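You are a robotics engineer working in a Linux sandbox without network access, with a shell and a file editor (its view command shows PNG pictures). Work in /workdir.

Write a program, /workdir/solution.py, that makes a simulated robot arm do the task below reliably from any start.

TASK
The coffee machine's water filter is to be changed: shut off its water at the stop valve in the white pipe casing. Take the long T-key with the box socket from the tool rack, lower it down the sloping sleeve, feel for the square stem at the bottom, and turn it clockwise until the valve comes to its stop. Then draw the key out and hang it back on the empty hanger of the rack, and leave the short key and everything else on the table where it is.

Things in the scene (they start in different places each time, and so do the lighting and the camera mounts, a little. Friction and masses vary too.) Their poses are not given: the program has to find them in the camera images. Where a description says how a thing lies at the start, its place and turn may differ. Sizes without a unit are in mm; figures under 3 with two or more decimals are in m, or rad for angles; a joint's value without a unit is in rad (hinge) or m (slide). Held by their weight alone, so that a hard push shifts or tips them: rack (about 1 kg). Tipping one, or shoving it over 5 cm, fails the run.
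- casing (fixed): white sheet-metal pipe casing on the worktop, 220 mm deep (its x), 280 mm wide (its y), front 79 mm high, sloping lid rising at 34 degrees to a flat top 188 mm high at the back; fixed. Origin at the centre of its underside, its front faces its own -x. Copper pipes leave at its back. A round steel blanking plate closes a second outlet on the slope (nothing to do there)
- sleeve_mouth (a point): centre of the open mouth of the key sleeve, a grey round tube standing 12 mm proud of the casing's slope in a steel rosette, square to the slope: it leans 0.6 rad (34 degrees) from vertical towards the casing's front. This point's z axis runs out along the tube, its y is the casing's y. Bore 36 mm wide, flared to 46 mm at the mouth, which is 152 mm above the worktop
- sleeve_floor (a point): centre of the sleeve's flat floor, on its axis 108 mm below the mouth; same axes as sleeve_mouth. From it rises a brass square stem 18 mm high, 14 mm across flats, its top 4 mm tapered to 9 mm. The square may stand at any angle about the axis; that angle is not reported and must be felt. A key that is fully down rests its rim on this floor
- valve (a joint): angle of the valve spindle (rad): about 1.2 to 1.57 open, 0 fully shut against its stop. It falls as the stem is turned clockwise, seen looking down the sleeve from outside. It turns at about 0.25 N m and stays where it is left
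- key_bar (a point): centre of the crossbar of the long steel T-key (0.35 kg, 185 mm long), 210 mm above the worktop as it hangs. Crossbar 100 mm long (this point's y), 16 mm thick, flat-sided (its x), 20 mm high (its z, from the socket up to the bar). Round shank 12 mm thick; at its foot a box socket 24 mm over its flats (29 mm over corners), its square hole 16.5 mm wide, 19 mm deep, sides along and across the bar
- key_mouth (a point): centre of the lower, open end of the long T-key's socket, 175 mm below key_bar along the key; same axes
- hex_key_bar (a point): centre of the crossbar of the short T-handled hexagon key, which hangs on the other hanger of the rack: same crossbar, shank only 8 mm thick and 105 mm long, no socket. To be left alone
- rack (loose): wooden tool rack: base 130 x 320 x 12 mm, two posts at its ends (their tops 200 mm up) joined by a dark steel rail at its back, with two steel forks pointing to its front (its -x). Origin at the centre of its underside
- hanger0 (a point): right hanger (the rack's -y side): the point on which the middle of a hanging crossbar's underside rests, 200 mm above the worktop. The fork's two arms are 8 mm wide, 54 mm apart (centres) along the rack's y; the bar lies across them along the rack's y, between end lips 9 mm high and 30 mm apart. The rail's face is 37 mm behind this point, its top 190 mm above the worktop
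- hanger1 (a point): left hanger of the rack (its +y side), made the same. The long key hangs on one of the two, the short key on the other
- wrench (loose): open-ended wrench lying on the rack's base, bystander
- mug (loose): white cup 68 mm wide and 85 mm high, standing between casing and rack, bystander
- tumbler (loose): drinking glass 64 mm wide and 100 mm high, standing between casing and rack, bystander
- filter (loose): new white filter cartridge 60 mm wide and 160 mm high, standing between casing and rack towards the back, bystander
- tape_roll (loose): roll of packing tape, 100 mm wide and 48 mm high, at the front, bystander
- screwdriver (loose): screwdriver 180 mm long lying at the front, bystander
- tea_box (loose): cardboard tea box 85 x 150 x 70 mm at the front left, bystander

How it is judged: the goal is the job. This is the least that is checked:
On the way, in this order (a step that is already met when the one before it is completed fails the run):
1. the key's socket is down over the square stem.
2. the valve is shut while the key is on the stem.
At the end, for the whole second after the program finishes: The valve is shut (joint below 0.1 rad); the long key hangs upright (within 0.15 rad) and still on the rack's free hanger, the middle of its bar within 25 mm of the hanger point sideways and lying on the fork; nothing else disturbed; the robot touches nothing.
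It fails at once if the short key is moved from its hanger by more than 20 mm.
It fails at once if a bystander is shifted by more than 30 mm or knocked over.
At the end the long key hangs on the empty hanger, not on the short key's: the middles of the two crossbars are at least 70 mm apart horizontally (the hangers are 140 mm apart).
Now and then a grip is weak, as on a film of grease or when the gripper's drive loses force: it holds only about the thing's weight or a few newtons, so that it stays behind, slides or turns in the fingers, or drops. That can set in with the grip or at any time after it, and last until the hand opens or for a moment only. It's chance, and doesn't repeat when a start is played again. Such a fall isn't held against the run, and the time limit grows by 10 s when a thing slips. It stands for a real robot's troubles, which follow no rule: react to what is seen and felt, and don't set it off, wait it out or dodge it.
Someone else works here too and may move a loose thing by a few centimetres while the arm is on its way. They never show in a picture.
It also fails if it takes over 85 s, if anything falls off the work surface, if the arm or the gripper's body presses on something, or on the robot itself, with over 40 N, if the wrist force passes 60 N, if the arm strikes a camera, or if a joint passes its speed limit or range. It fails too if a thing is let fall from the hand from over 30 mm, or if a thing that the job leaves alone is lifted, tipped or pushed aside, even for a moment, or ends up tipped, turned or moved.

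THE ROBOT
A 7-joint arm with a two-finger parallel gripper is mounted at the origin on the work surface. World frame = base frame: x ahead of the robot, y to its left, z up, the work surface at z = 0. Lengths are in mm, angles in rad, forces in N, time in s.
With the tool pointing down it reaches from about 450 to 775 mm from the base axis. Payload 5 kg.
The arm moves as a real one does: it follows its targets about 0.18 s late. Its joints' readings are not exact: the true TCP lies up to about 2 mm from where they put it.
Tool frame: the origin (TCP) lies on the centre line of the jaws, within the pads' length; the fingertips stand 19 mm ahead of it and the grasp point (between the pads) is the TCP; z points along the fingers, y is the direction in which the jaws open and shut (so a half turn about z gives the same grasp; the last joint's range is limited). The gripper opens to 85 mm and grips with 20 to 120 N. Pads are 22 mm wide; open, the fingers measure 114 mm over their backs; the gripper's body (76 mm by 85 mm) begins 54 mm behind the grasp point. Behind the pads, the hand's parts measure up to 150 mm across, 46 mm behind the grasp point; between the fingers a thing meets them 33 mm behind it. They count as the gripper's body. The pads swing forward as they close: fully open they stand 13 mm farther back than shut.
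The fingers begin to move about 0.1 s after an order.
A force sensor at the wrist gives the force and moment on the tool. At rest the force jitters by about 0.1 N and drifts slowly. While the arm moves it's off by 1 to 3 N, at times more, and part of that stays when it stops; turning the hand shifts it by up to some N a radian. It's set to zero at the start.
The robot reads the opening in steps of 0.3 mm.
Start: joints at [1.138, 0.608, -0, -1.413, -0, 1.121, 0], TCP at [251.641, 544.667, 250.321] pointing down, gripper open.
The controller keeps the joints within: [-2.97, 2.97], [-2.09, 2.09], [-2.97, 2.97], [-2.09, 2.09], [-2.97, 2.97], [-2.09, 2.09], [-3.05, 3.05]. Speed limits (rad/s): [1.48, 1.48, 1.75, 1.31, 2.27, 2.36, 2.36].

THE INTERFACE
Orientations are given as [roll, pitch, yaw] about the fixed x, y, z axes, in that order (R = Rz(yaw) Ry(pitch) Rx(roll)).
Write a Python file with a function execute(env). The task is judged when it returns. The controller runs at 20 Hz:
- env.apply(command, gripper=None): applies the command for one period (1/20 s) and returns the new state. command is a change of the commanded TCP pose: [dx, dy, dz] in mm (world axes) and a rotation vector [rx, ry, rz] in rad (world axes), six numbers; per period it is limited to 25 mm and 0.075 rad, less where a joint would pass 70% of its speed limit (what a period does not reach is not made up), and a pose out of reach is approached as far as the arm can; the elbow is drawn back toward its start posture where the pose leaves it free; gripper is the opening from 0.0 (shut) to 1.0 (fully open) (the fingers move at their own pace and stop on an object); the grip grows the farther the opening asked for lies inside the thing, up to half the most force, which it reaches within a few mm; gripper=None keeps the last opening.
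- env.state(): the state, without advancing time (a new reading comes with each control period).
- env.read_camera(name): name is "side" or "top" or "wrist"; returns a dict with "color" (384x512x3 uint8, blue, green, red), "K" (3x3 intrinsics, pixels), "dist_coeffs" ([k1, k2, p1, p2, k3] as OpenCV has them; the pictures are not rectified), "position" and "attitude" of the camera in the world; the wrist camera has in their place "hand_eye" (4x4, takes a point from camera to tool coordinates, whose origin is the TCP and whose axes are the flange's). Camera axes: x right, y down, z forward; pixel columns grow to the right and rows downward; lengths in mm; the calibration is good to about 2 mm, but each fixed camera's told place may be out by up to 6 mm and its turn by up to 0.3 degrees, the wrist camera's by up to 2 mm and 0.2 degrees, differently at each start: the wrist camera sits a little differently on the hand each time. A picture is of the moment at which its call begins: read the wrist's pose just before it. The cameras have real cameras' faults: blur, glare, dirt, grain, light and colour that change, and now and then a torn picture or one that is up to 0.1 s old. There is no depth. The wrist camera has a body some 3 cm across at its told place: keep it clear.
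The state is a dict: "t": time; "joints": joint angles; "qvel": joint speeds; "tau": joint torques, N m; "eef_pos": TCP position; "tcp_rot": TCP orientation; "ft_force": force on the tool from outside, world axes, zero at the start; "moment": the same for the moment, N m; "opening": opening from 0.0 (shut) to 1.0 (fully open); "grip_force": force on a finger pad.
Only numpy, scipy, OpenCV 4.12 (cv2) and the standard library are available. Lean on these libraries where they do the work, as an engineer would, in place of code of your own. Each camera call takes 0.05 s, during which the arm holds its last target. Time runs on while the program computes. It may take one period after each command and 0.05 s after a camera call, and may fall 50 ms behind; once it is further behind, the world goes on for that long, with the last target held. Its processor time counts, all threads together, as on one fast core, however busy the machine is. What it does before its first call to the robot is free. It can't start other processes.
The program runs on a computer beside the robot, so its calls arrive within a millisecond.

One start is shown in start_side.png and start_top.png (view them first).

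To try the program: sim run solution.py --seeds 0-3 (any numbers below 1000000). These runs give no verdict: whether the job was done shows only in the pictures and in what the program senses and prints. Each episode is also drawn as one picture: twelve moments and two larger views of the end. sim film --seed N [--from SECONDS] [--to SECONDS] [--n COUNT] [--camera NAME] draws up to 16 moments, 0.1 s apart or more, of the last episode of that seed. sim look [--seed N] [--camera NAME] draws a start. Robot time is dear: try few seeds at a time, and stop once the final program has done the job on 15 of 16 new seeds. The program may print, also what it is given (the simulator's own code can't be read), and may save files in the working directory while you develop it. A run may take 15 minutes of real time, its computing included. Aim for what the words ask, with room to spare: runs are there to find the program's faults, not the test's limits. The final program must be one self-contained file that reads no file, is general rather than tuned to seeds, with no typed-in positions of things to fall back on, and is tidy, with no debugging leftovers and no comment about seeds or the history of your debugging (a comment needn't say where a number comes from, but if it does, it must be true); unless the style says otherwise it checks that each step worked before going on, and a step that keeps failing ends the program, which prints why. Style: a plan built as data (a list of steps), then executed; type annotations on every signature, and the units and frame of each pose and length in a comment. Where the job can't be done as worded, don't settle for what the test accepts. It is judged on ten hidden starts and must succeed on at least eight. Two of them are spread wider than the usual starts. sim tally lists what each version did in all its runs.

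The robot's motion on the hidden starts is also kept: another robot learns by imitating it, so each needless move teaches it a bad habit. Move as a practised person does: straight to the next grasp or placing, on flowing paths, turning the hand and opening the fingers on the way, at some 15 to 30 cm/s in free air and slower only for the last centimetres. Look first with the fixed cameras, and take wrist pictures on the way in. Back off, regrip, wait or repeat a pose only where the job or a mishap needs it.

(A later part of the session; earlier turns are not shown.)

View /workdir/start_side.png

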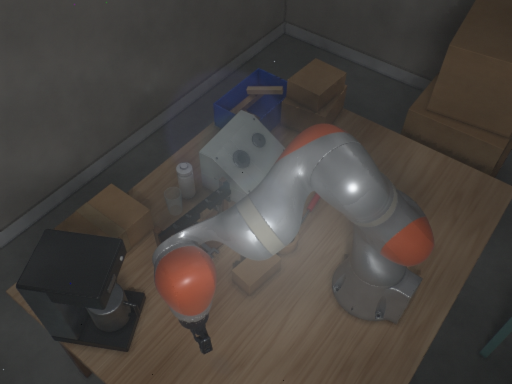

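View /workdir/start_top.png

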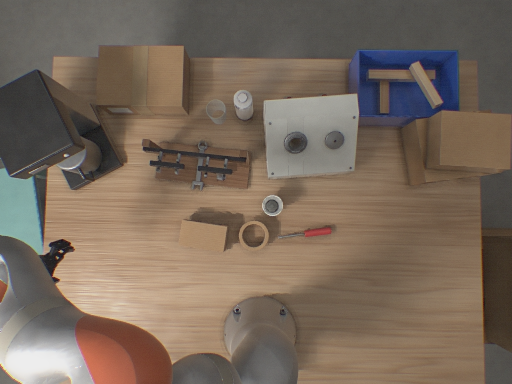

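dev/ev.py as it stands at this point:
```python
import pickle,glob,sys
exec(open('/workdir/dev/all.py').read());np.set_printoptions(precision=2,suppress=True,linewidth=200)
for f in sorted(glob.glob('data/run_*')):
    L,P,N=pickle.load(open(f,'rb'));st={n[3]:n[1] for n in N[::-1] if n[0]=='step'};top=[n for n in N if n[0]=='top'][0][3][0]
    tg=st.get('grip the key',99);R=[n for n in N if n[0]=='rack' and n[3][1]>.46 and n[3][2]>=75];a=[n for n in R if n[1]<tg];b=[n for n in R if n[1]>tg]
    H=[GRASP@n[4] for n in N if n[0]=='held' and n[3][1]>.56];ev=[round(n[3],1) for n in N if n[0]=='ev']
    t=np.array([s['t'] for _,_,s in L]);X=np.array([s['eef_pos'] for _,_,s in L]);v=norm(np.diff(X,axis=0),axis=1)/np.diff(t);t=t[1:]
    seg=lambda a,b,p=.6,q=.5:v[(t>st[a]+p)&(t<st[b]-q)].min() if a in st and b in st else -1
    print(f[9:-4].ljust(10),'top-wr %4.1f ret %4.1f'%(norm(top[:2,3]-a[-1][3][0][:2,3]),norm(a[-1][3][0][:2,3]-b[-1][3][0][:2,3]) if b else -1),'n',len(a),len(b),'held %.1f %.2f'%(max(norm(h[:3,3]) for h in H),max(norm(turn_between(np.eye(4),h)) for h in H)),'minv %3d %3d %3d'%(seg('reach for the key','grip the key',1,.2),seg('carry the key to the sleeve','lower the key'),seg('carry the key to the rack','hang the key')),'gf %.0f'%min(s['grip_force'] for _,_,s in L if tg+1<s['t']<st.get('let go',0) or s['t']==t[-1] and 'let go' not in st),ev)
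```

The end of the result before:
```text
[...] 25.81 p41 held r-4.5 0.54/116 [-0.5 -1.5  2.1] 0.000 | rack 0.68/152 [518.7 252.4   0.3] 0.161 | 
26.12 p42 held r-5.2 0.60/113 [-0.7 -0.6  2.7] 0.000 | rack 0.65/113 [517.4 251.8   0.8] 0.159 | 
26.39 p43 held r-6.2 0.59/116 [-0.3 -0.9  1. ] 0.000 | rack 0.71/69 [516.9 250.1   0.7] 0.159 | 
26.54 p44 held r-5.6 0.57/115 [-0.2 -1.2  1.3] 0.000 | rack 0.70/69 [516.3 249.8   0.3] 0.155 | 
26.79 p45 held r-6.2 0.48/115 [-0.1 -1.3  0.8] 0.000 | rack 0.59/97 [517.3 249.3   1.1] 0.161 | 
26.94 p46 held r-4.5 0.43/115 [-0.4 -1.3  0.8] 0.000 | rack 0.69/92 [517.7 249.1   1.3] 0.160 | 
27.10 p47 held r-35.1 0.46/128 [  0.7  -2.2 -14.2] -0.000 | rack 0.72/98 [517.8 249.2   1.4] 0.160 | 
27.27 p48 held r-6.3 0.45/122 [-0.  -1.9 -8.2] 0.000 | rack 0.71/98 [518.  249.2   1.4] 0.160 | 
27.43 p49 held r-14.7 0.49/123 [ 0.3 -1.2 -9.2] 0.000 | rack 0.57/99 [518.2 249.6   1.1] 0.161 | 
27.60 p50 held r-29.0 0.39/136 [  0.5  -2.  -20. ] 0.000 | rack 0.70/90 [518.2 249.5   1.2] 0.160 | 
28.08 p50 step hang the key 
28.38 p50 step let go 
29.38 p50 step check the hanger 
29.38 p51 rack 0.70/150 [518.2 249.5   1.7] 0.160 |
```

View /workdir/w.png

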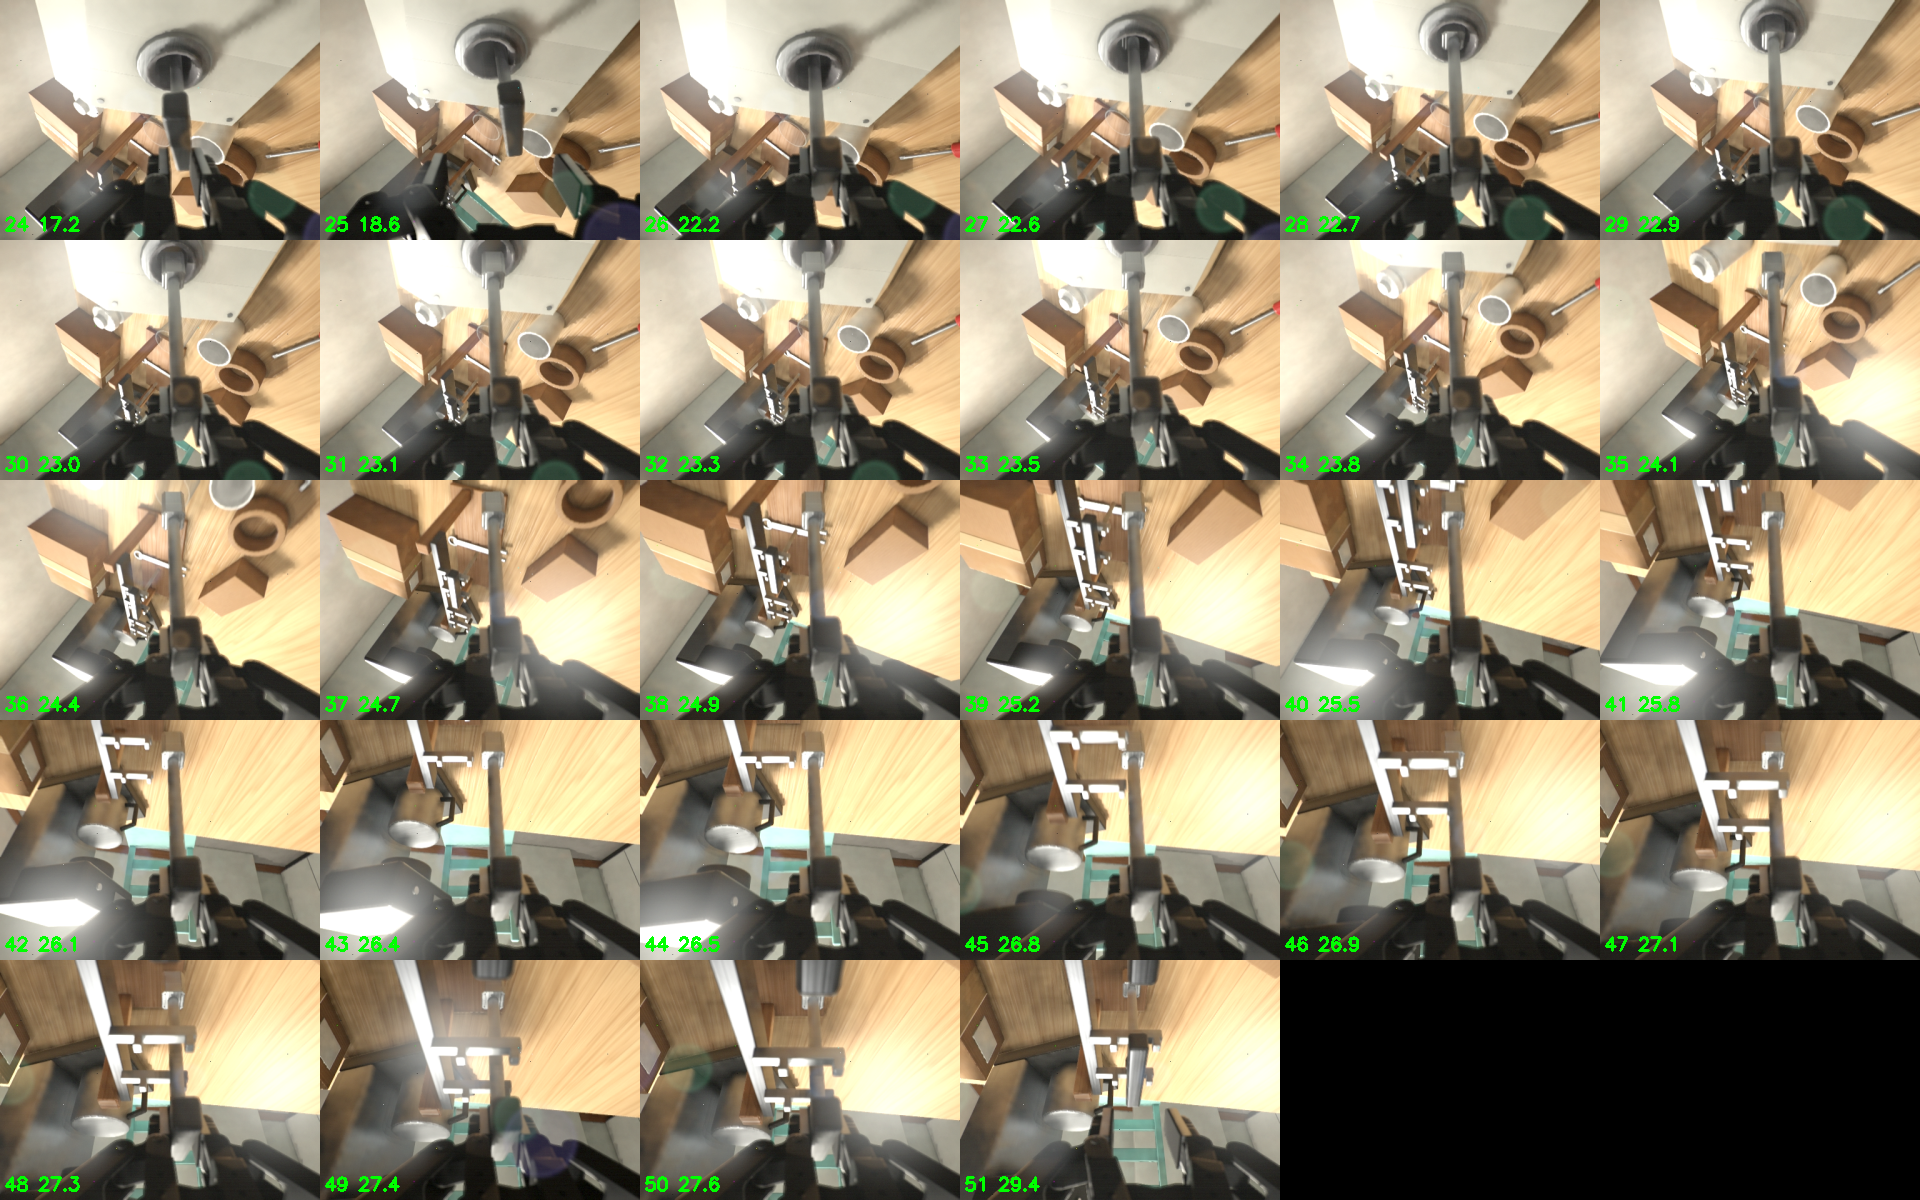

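```bash
cd /workdir && nproc; cat > dev/go.sh <<'E'
cd /workdir; f=$1; shift; for s in "$@"; do sim run $f --seeds $s > o_$s.txt 2>&1 & done; wait; for s in "$@"; do grep -v -e printed -e ' run$' o_$s.txt | sed 's/peaks (.*): //'; rm o_$s.txt; done
E
sh dev/go.sh dev/run.py 24 27 28 29 30 31
```

```text
4
seed 24: ran (26.03 s, 0.18 s of it while the program computed)
  {'wrist_N': 12.81, 'joint_speed': 0.51}
    turned 1.32 -1.38 -1.51 109.5
    rest 209.1822278886242
    end 0.74 152 [-1.   2.1]
    The valve is shut and the key hangs on its hanger.
    LOG 360_12923
seed 24 drawn, picture: /workdir/pics/film_75_24.png
seed 27: ran (32.9 s, 0.2 s of it while the program computed)
  {'wrist_N': 31.27, 'joint_speed': 0.62}
    turned 1.57 0.07 -1.44 108.4
    rest 208.06682767396384
    end 0.74 133 [-0.2  0.9]
    The valve is shut and the key hangs on its hanger.
    LOG 323_13062
seed 27 drawn, picture: /workdir/pics/film_72_27.png
seed 28: ran (24.85 s, 0.2 s of it while the program computed)
  {'wrist_N': 19.12, 'joint_speed': 0.36}
    turned 1.54 -1.48 -1.8 110.6
    rest 207.2060018414071
    end 0.72 157 [ 0.3 -1. ]
    The valve is shut and the key hangs on its hanger.
    LOG 95_13075
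seed 28 drawn, picture: /workdir/pics/film_73_28.png
seed 29: ran (28.29 s, 0.19 s of it while the program computed)
  {'wrist_N': 19.6, 'joint_speed': 0.53}
    turned 1.44 -1.8 -1.8 107.8
    rest 210.60086348895967
    end 0.78 135 [-0.1 -1.5]
    The valve is shut and the key hangs on its hanger.
    LOG -2_12801
seed 29 drawn, picture: /workdir/pics/film_71_29.png
seed 30: ran (24.67 s, 0.23 s of it while the program computed)
  {'wrist_N': 22.21, 'joint_speed': 0.52}
    turned 1.32 -1.35 -1.8 109.1
    rest 209.8900659600139
    end 0.76 155 [-0.   0.4]
    The valve is shut and the key hangs on its hanger.
    LOG -25_12790
seed 30 drawn, picture: /workdir/pics/film_76_30.png
seed 31: ran (27.41 s, 0.21 s of it while the program computed)
  {'wrist_N': 17.98, 'joint_speed': 0.51}
    turned 1.27 -1.3 -1.51 105.6
    rest 210.03720019545023
    end 0.48 137 [-1.6 -0.2]
    The valve is shut and the key hangs on its hanger.
    LOG 283_13045
seed 31 drawn, picture: /workdir/pics/film_74_31.png
```

```bash
cd /workdir && python3 dev/ev.py | grep -E '^(360_12923|323_13062|95_13075|-2_12801|-25_12790|283_13045)'; python3 dev/show.py 323_13062 | grep step
```

View /workdir/z.png

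```text
-25_12790  top-wr  5.2 ret  1.6 n 7 16 held 1.1 0.02 minv 115 150 132 gf 58 [-0.8, -1.4, -1.8, -2.2, -2.4, -2.9, -3.4]
-2_12801   top-wr  0.8 ret  1.6 n 7 11 held 1.7 0.01 minv  57 103 141 gf 58 [0.2, 0.2, 0.2, 0.4, 0.7, 1.4, 2.1]
283_13045  top-wr  8.7 ret  3.9 n 7 8 held 1.9 0.02 minv 108   0  78 gf 58 [0.3, 1.1, 1.4, 1.8, 1.8, 1.9, 2.2]
323_13062  top-wr  6.1 ret  2.1 n 7 15 held 2.2 0.01 minv 118 149 131 gf 58 [-0.6, -1.2, -1.5, -1.9, -2.1, -2.5, -2.8]
360_12923  top-wr  7.3 ret  3.4 n 8 8 held 3.2 0.01 minv 109 126 148 gf 32 [-0.7, -1.3, -1.6, -1.9, -2.2, -2.6, -3.1, -3.7]
95_13075   top-wr  8.0 ret  1.4 n 8 11 held 3.4 0.01 minv 108 160 127 gf 58 [-0.6, -0.7, -0.9, -1.3, -1.7, -2.2, -2.5, -2.9]
 0.00 p-1 step survey the bench 
 0.00 p0 step reach for the key 
 4.00 p7 step grip the key 
 4.40 p7 step carry the key to the sleeve 
 8.25 p22 step lower the key 
10.00 p22 step seat the socket 
14.75 p22 step shut the valve 
16.95 p22 step wind back 
19.55 p22 step seat the socket 
23.80 p22 step shut the valve 
24.20 p22 step draw the key out 
25.70 p25 step carry the key to the rack 
29.55 p40 step hang the key 
30.45 p40 step let go 
31.45 p40 step check the hanger
```

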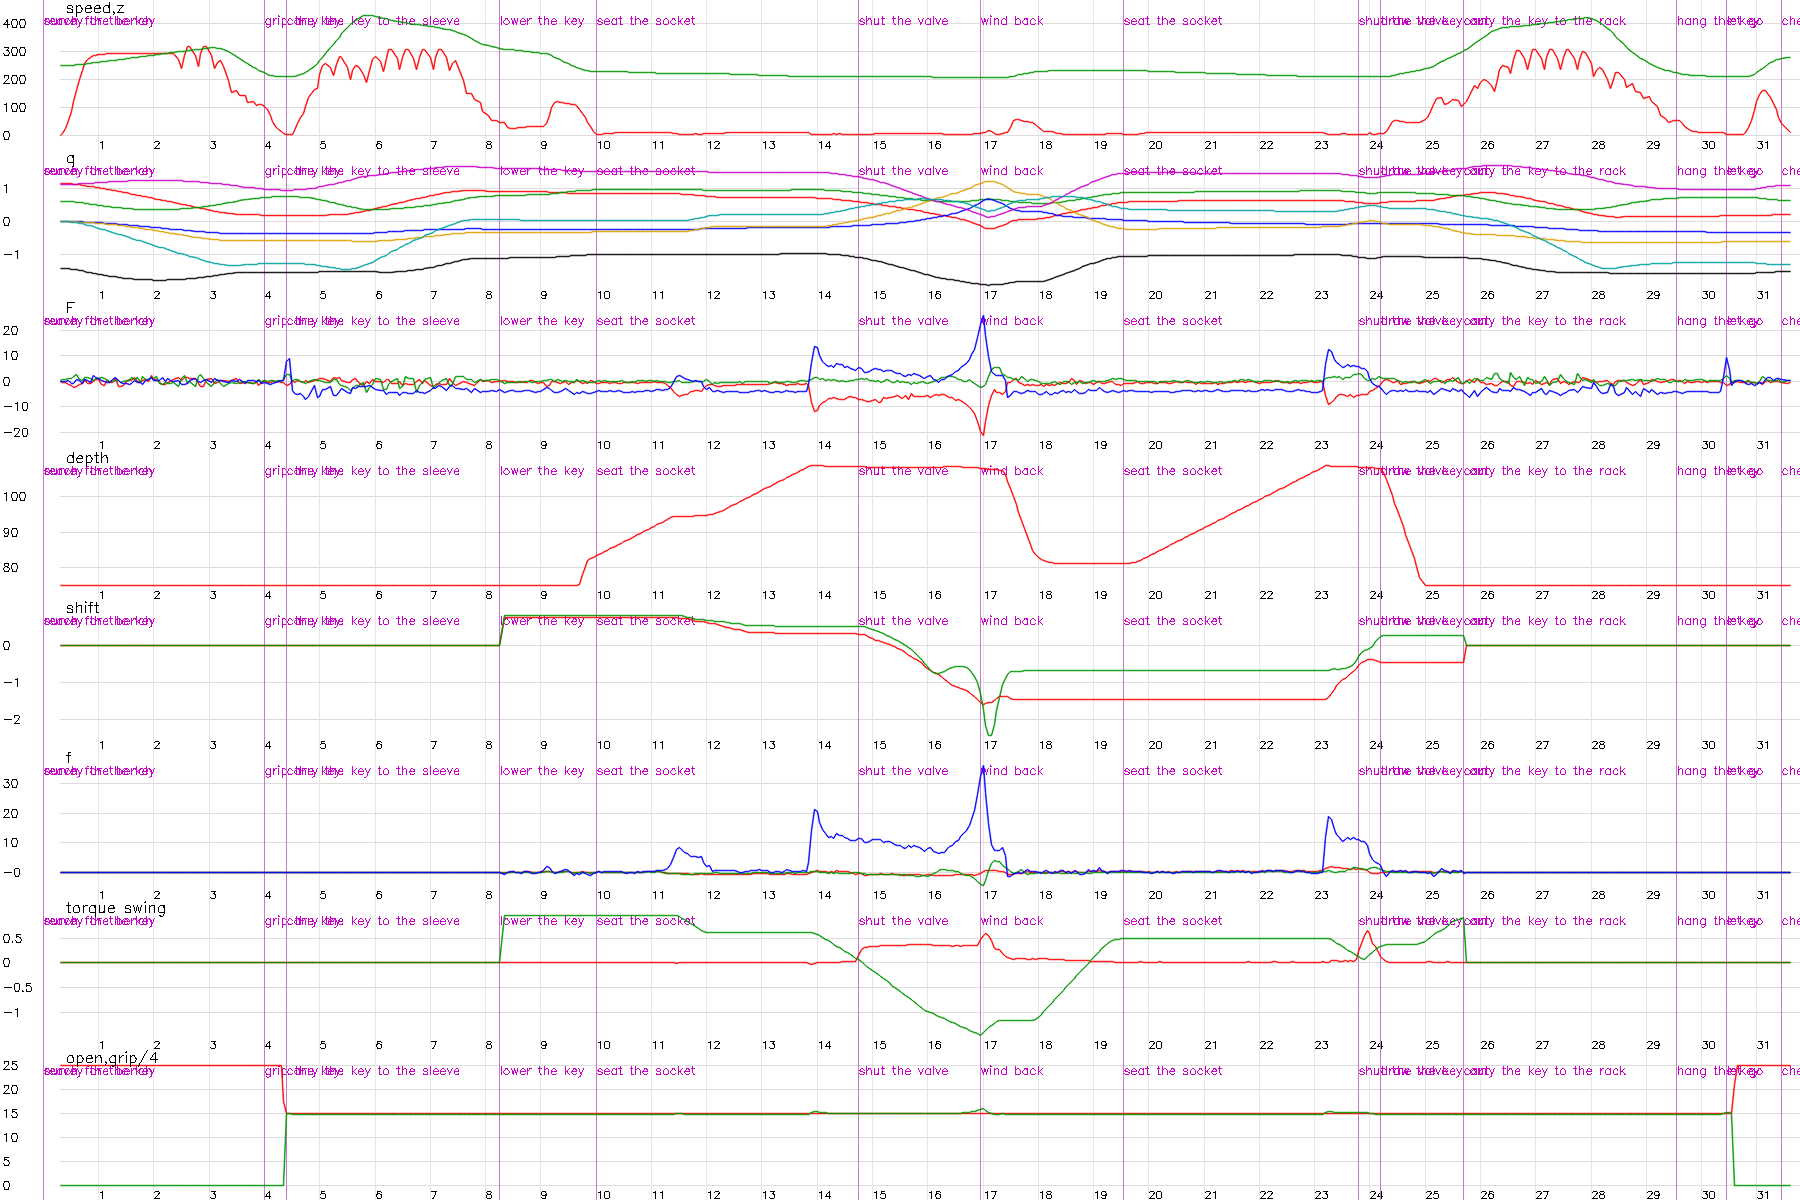

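```bash
cd /workdir && python3 dev/show.py -2_12801 0 3.5 | cut -c1-220;  python3 dev/show.py 283_13045 3 30 | cut -c1-200
```

View /workdir/w.png

```text

 0.00 p-1 step survey the bench 
 0.00 p0 top 0.78/309 [526.9 146.1  -0. ] -0.534 | 0.73/129 [ 555.1 -248.7   -0.1] -0.086 | sock -1 0.00/0 | 0.00/0 | 0.26/29 | sock 1 0.00/0 | 0.00/0 | 0.67/32 | 
 0.00 p0 step reach for the key 
 1.49 p1 rack 0.00/0 [526.9 146.1  -0. ] -0.534 | 
 1.79 p2 rack 0.00/0 [526.9 146.1  -0. ] -0.534 | 
 2.09 p3 rack 0.00/0 [526.9 146.1  -0. ] -0.534 | 
 2.39 p4 rack 0.00/0 [526.9 146.1  -0. ] -0.534 | 
 2.69 p5 rack 0.00/3 [526.9 146.1  -0. ] -0.534 | 
 2.99 p6 rack 0.58/51 [524.9 143.3  -0. ] -0.541 | 
 3.29 p7 rack 0.63/101 [523.  144.6   0.3] -0.560 | sock -1 0.00/0 | 0.00/0 | 0.00/0 | sock 1 0.00/9 | 0.00/7 | 0.00/0 | ev 0.2 

 3.01 p4 rack 0.63/247 [ 568.4 -211.9   -0.6] -0.103 | sock -1 0.27/47 | 0.54/37 | 0.22/46 | sock 1 0.70/47 | 0.69/34 | 0.23/52 | ev 1.37 
 3.16 p5 rack 0.65/248 [ 568.7 -211.8   -0.9] -0.103 | sock -1 0.21/34 | 0.53/38 | 0.33/44 | sock 1 0.74/43 | 0.74/29 | 0.44/28 | ev 1.75 
 3.31 p6 rack 0.66/249 [ 568.4 -211.4   -1. ] -0.099 | sock -1 0.41/30 | 0.68/19 | 0.30/23 | sock 1 0.69/45 | 0.80/26 | 0.37/26 | ev 1.75 
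 3.46 p7 rack 0.60/234 [ 568.4 -210.6   -0.6] -0.102 | sock -1 0.51/27 | 0.85/14 | 0.09/12 | sock 1 0.76/47 | 0.79/29 | 0.41/30 | ev 1.85 
 3.61 p8 rack 0.51/200 [ 567.9 -210.3   -0.6] -0.105 | sock -1 0.57/21 | 0.80/15 | 0.20/16 | sock 1 0.78/48 | 0.64/34 | 0.48/38 | ev 2.17 
 3.86 p8 step grip the key 
 4.26 p8 step carry the key to the sleeve 
 4.66 p9 held r-2.0 0.62/115 [ 1.1  0.4 -0.9] -0.000 | casing 0.00/0 [588.3 273.2 152. ] -0.014 | 
 4.96 p10 held r-1.7 0.61/115 [ 1.1  0.4 -0.4] -0.000 | casing 0.00/0 [588.3 273.2 152. ] -0.014 | 
 5.26 p11 held r-1.8 0.77/115 [ 1.2  0.4 -0.6] -0.000 | casing 0.00/0 [588.3 273.2 152. ] -0.014 | 
 5.56 p12 held r-1.3 0.72/115 [ 1.2  0.2 -0.6] 0.000 | casing 0.00/0 [588.3 273.2 152. ] -0.014 | 
 5.86 p13 held r-1.2 0.57/115 [ 1.2  0.3 -0.6] -0.000 | casing 0.00/0 [588.3 273.2 152. ] -0.014 | 
 6.16 p14 held r-1.7 0.67/115 [ 1.4  0.6 -1. ] 0.000 | casing 0.00/0 [588.3 273.2 152. ] -0.014 | 
 6.46 p15 held r-1.4 0.54/115 [ 1.3  0.4 -0.3] -0.000 | casing 0.79/18 [586.1 276.3 151.8] -0.015 | 
 6.76 p16 held r-0.6 0.57/115 [ 1.1  0.9 -0.9] -0.000 | casing 0.71/38 [585.6 274.7 151.8] -0.015 | 
 6.91 p17 held r-2.1 0.66/115 [ 1.2  0.3 -0.9] 0.000 | casing 0.72/46 [585.  273.9 151.8] -0.015 | 
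 7.06 p18 held r-2.0 0.71/115 [ 1.1  0.2 -0.9] 0.000 | casing 0.69/54 [584.3 273.2 151.8] -0.015 | 
 7.21 p19 held r-1.9 0.78/115 [ 1.1  0.2 -0.9] 0.000 | casing 0.65/58 [584.6 272.1 151.7] -0.015 | 
 7.36 p20 held r-1.8 0.81/115 [ 1.1  0.2 -0.8] 0.000 | casing 0.74/61 [584.4 271.6 151.8] -0.015 | 
 7.51 p21 held r-1.8 0.80/115 [ 1.1  0.2 -0.8] 0.000 | casing 0.74/60 [584.4 271.6 151.8] -0.015 | 
 7.66 p22 held r-1.9 0.81/115 [ 1.1  0.2 -0.9] 0.000 | casing 0.69/61 [584.8 271.4 151.6] -0.015 | 
 7.81 p23 held r-1.9 0.82/115 [ 1.1  0.2 -0.9] 0.000 | casing 0.70/61 [584.8 271.4 151.6] -0.015 | 
 7.96 p24 held r-1.9 0.82/115 [ 1.1  0.2 -0.9] 0.000 | casing 0.67/61 [584.9 271.2 151.5] -0.015 | 
 8.11 p25 held r-1.9 0.81/115 [ 1.1  0.2 -0.9] 0.000 | casing 0.68/61 [584.9 271.3 151.5] -0.015 | 
 8.26 p26 held r-1.9 0.82/115 [ 1.1  0.2 -0.9] 0.000 | casing 0.66/61 [585.1 271.1 151.4] -0.015 | 
 8.41 p27 held r-1.9 0.82/115 [ 1.1  0.2 -0.8] 0.000 | casing 0.66/61 [585.  271.1 151.4] -0.015 | 
 8.56 p28 held r-1.9 0.82/115 [ 1.1  0.2 -0.9] 0.000 | casing 0.67/61 [585.  271.1 151.4] -0.015 | 
 8.71 p29 held r-1.9 0.82/115 [ 1.1  0.2 -0.9] 0.000 | casing 0.67/61 [584.8 271.3 151.5] -0.015 | 
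 8.86 p30 held r-1.9 0.82/115 [ 1.1  0.2 -0.9] 0.000 | casing 0.70/61 [584.7 271.4 151.6] -0.015 | 
 9.01 p31 held r-1.9 0.82/115 [ 1.1  0.2 -0.9] 0.000 | casing 0.70/61 [584.7 271.4 151.6] -0.015 | 
 9.16 p32 held r-1.9 0.82/115 [ 1.1  0.2 -0.9] 0.000 | casing 0.66/61 [585.  271.2 151.4] -0.015 | 
 9.31 p33 held r-1.9 0.82/115 [ 1.1  0.2 -0.9] 0.000 | casing 0.67/61 [584.9 271.3 151.5] -0.015 | 
 9.46 p34 held r-1.9 0.81/115 [ 1.1  0.2 -0.9] 0.000 | casing 0.67/61 [584.9 271.2 151.5] -0.015 | 
 9.61 p35 held r-1.9 0.81/115 [ 1.1  0.2 -0.9] 0.000 | casing 0.67/61 [584.9 271.3 151.5] -0.015 | 
 9.76 p36 held r-2.0 0.80/115 [ 1.1  0.3 -0.9] 0.000 | casing 0.76/62 [584.7 271.2 151.6] -0.015 | 
 9.91 p37 held r-1.9 0.82/115 [ 1.2  0.3 -0.9] 0.000 | casing 0.68/63 [585.  271.2 151.4] -0.015 | 
10.06 p38 held r-2.1 0.80/115 [ 1.2  0.3 -0.9] 0.000 | casing 0.73/66 [584.8 271.2 151.5] -0.016 | 
10.06 p38 step lower the key 
11.96 p38 step seat the socket 
17.26 p38 step shut the valve 
19.31 p38 step draw the key out 
19.91 p39 held r-0.0 0.61/26 [ 0.9  0.9 -0.9] -0.000 | 
20.21 p40 held r-0.0 0.56/26 [ 0.6  0.8 -1.1] -0.000 | 
20.36 p41 held r-0.0 0.64/28 [ 0.2  1.3 -0.8] -0.000 | 
20.51 p42 held r-0.0 0.60/28 [ 0.1  1.2 -1. ] -0.000 | 
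20.66 p43 held r-0.0 0.57/28 [ 0.   1.4 -0.9] -0.000 | 
20.81 p44 held r0.0 0.61/28 [ 0.1  1.4 -0.8] -0.000 | 
20.81 p44 step carry the key to the rack 
20.96 p45 held r-2.5 0.62/116 [ 0.6  1.1 -0.4] -0.000 | rack 0.00/0 [ 568.4 -210.6   -0.6] -0.102 | 
21.26 p46 held r-2.0 0.59/117 [ 0.5  1.2 -0.5] -0.000 | rack 0.00/0 [ 568.4 -210.6   -0.6] -0.102 | 
21.56 p47 held r-0.9 0.59/117 [ 0.2  1.2 -0.8] -0.000 | rack 0.00/0 [ 568.4 -210.6   -0.6] -0.102 | 
21.86 p48 held r-0.8 0.57/117 [-0.   1.2 -0.8] -0.000 | rack 0.00/0 [ 568.4 -210.6   -0.6] -0.102 | 
22.16 p49 held r-0.9 0.58/117 [-0.2  0.9 -1. ] 0.000 | rack 0.00/0 [ 568.4 -210.6   -0.6] -0.102 | 
22.46 p50 held r-3.9 0.56/117 [-0.   0.4 -0.5] -0.000 | rack 0.00/0 [ 568.4 -210.6   -0.6] -0.102 | 
22.76 p51 held r-1.3 0.52/117 [-0.3  0.8 -0.9] 0.000 | rack 0.44/58 [ 565.5 -214.    -0.3] -0.093 | 
22.91 p52 held r-3.9 0.55/116 [ 0.1  0.2 -0.6] 0.000 | rack 0.68/69 [ 563.9 -214.1   -0.3] -0.105 | 
23.06 p53 held r-3.9 0.54/116 [ 0.1  0.1 -0.7] -0.000 | rack 0.78/110 [ 564.7 -213.8   -0.6] -0.105 | 
23.21 p54 held r-2.0 0.55/116 [-0.1  0.4 -1. ] 0.000 | rack 0.78/110 [ 565.  -213.6   -0.7] -0.103 | 
23.41 p55 held r-1.5 0.53/116 [-0.1  0.3 -1.1] 0.000 | rack 0.76/103 [ 564.8 -214.1   -0.4] -0.108 | 
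23.56 p56 held r-4.1 0.57/116 [-0.   0.1 -0.5] 0.000 | rack 0.73/95 [ 565.3 -214.8   -0. ] -0.101 | 
23.71 p57 held r-1.5 0.53/116 [-0.1  0.3 -1. ] 0.000 | rack 0.78/100 [ 565.3 -214.2   -0.4] -0.107 | 
23.86 p58 held r-3.8 0.47/117 [ 0.1 -0.2 -0.7] 0.000 | rack 0.78/97 [ 566.1 -214.5   -0.5] -0.101 | 
24.01 p59 held r-2.3 0.30/117 [-0.   0.2 -0.9] 0.000 | rack 0.75/91 [ 566.3 -214.8   -0.4] -0.101 | 
24.31 p59 step hang the key 
24.96 p59 step let go 
25.96 p59 step check the hanger 
25.96 p60 rack 0.72/148 [ 565.9 -213.6   -0.4] -0.105 |
```

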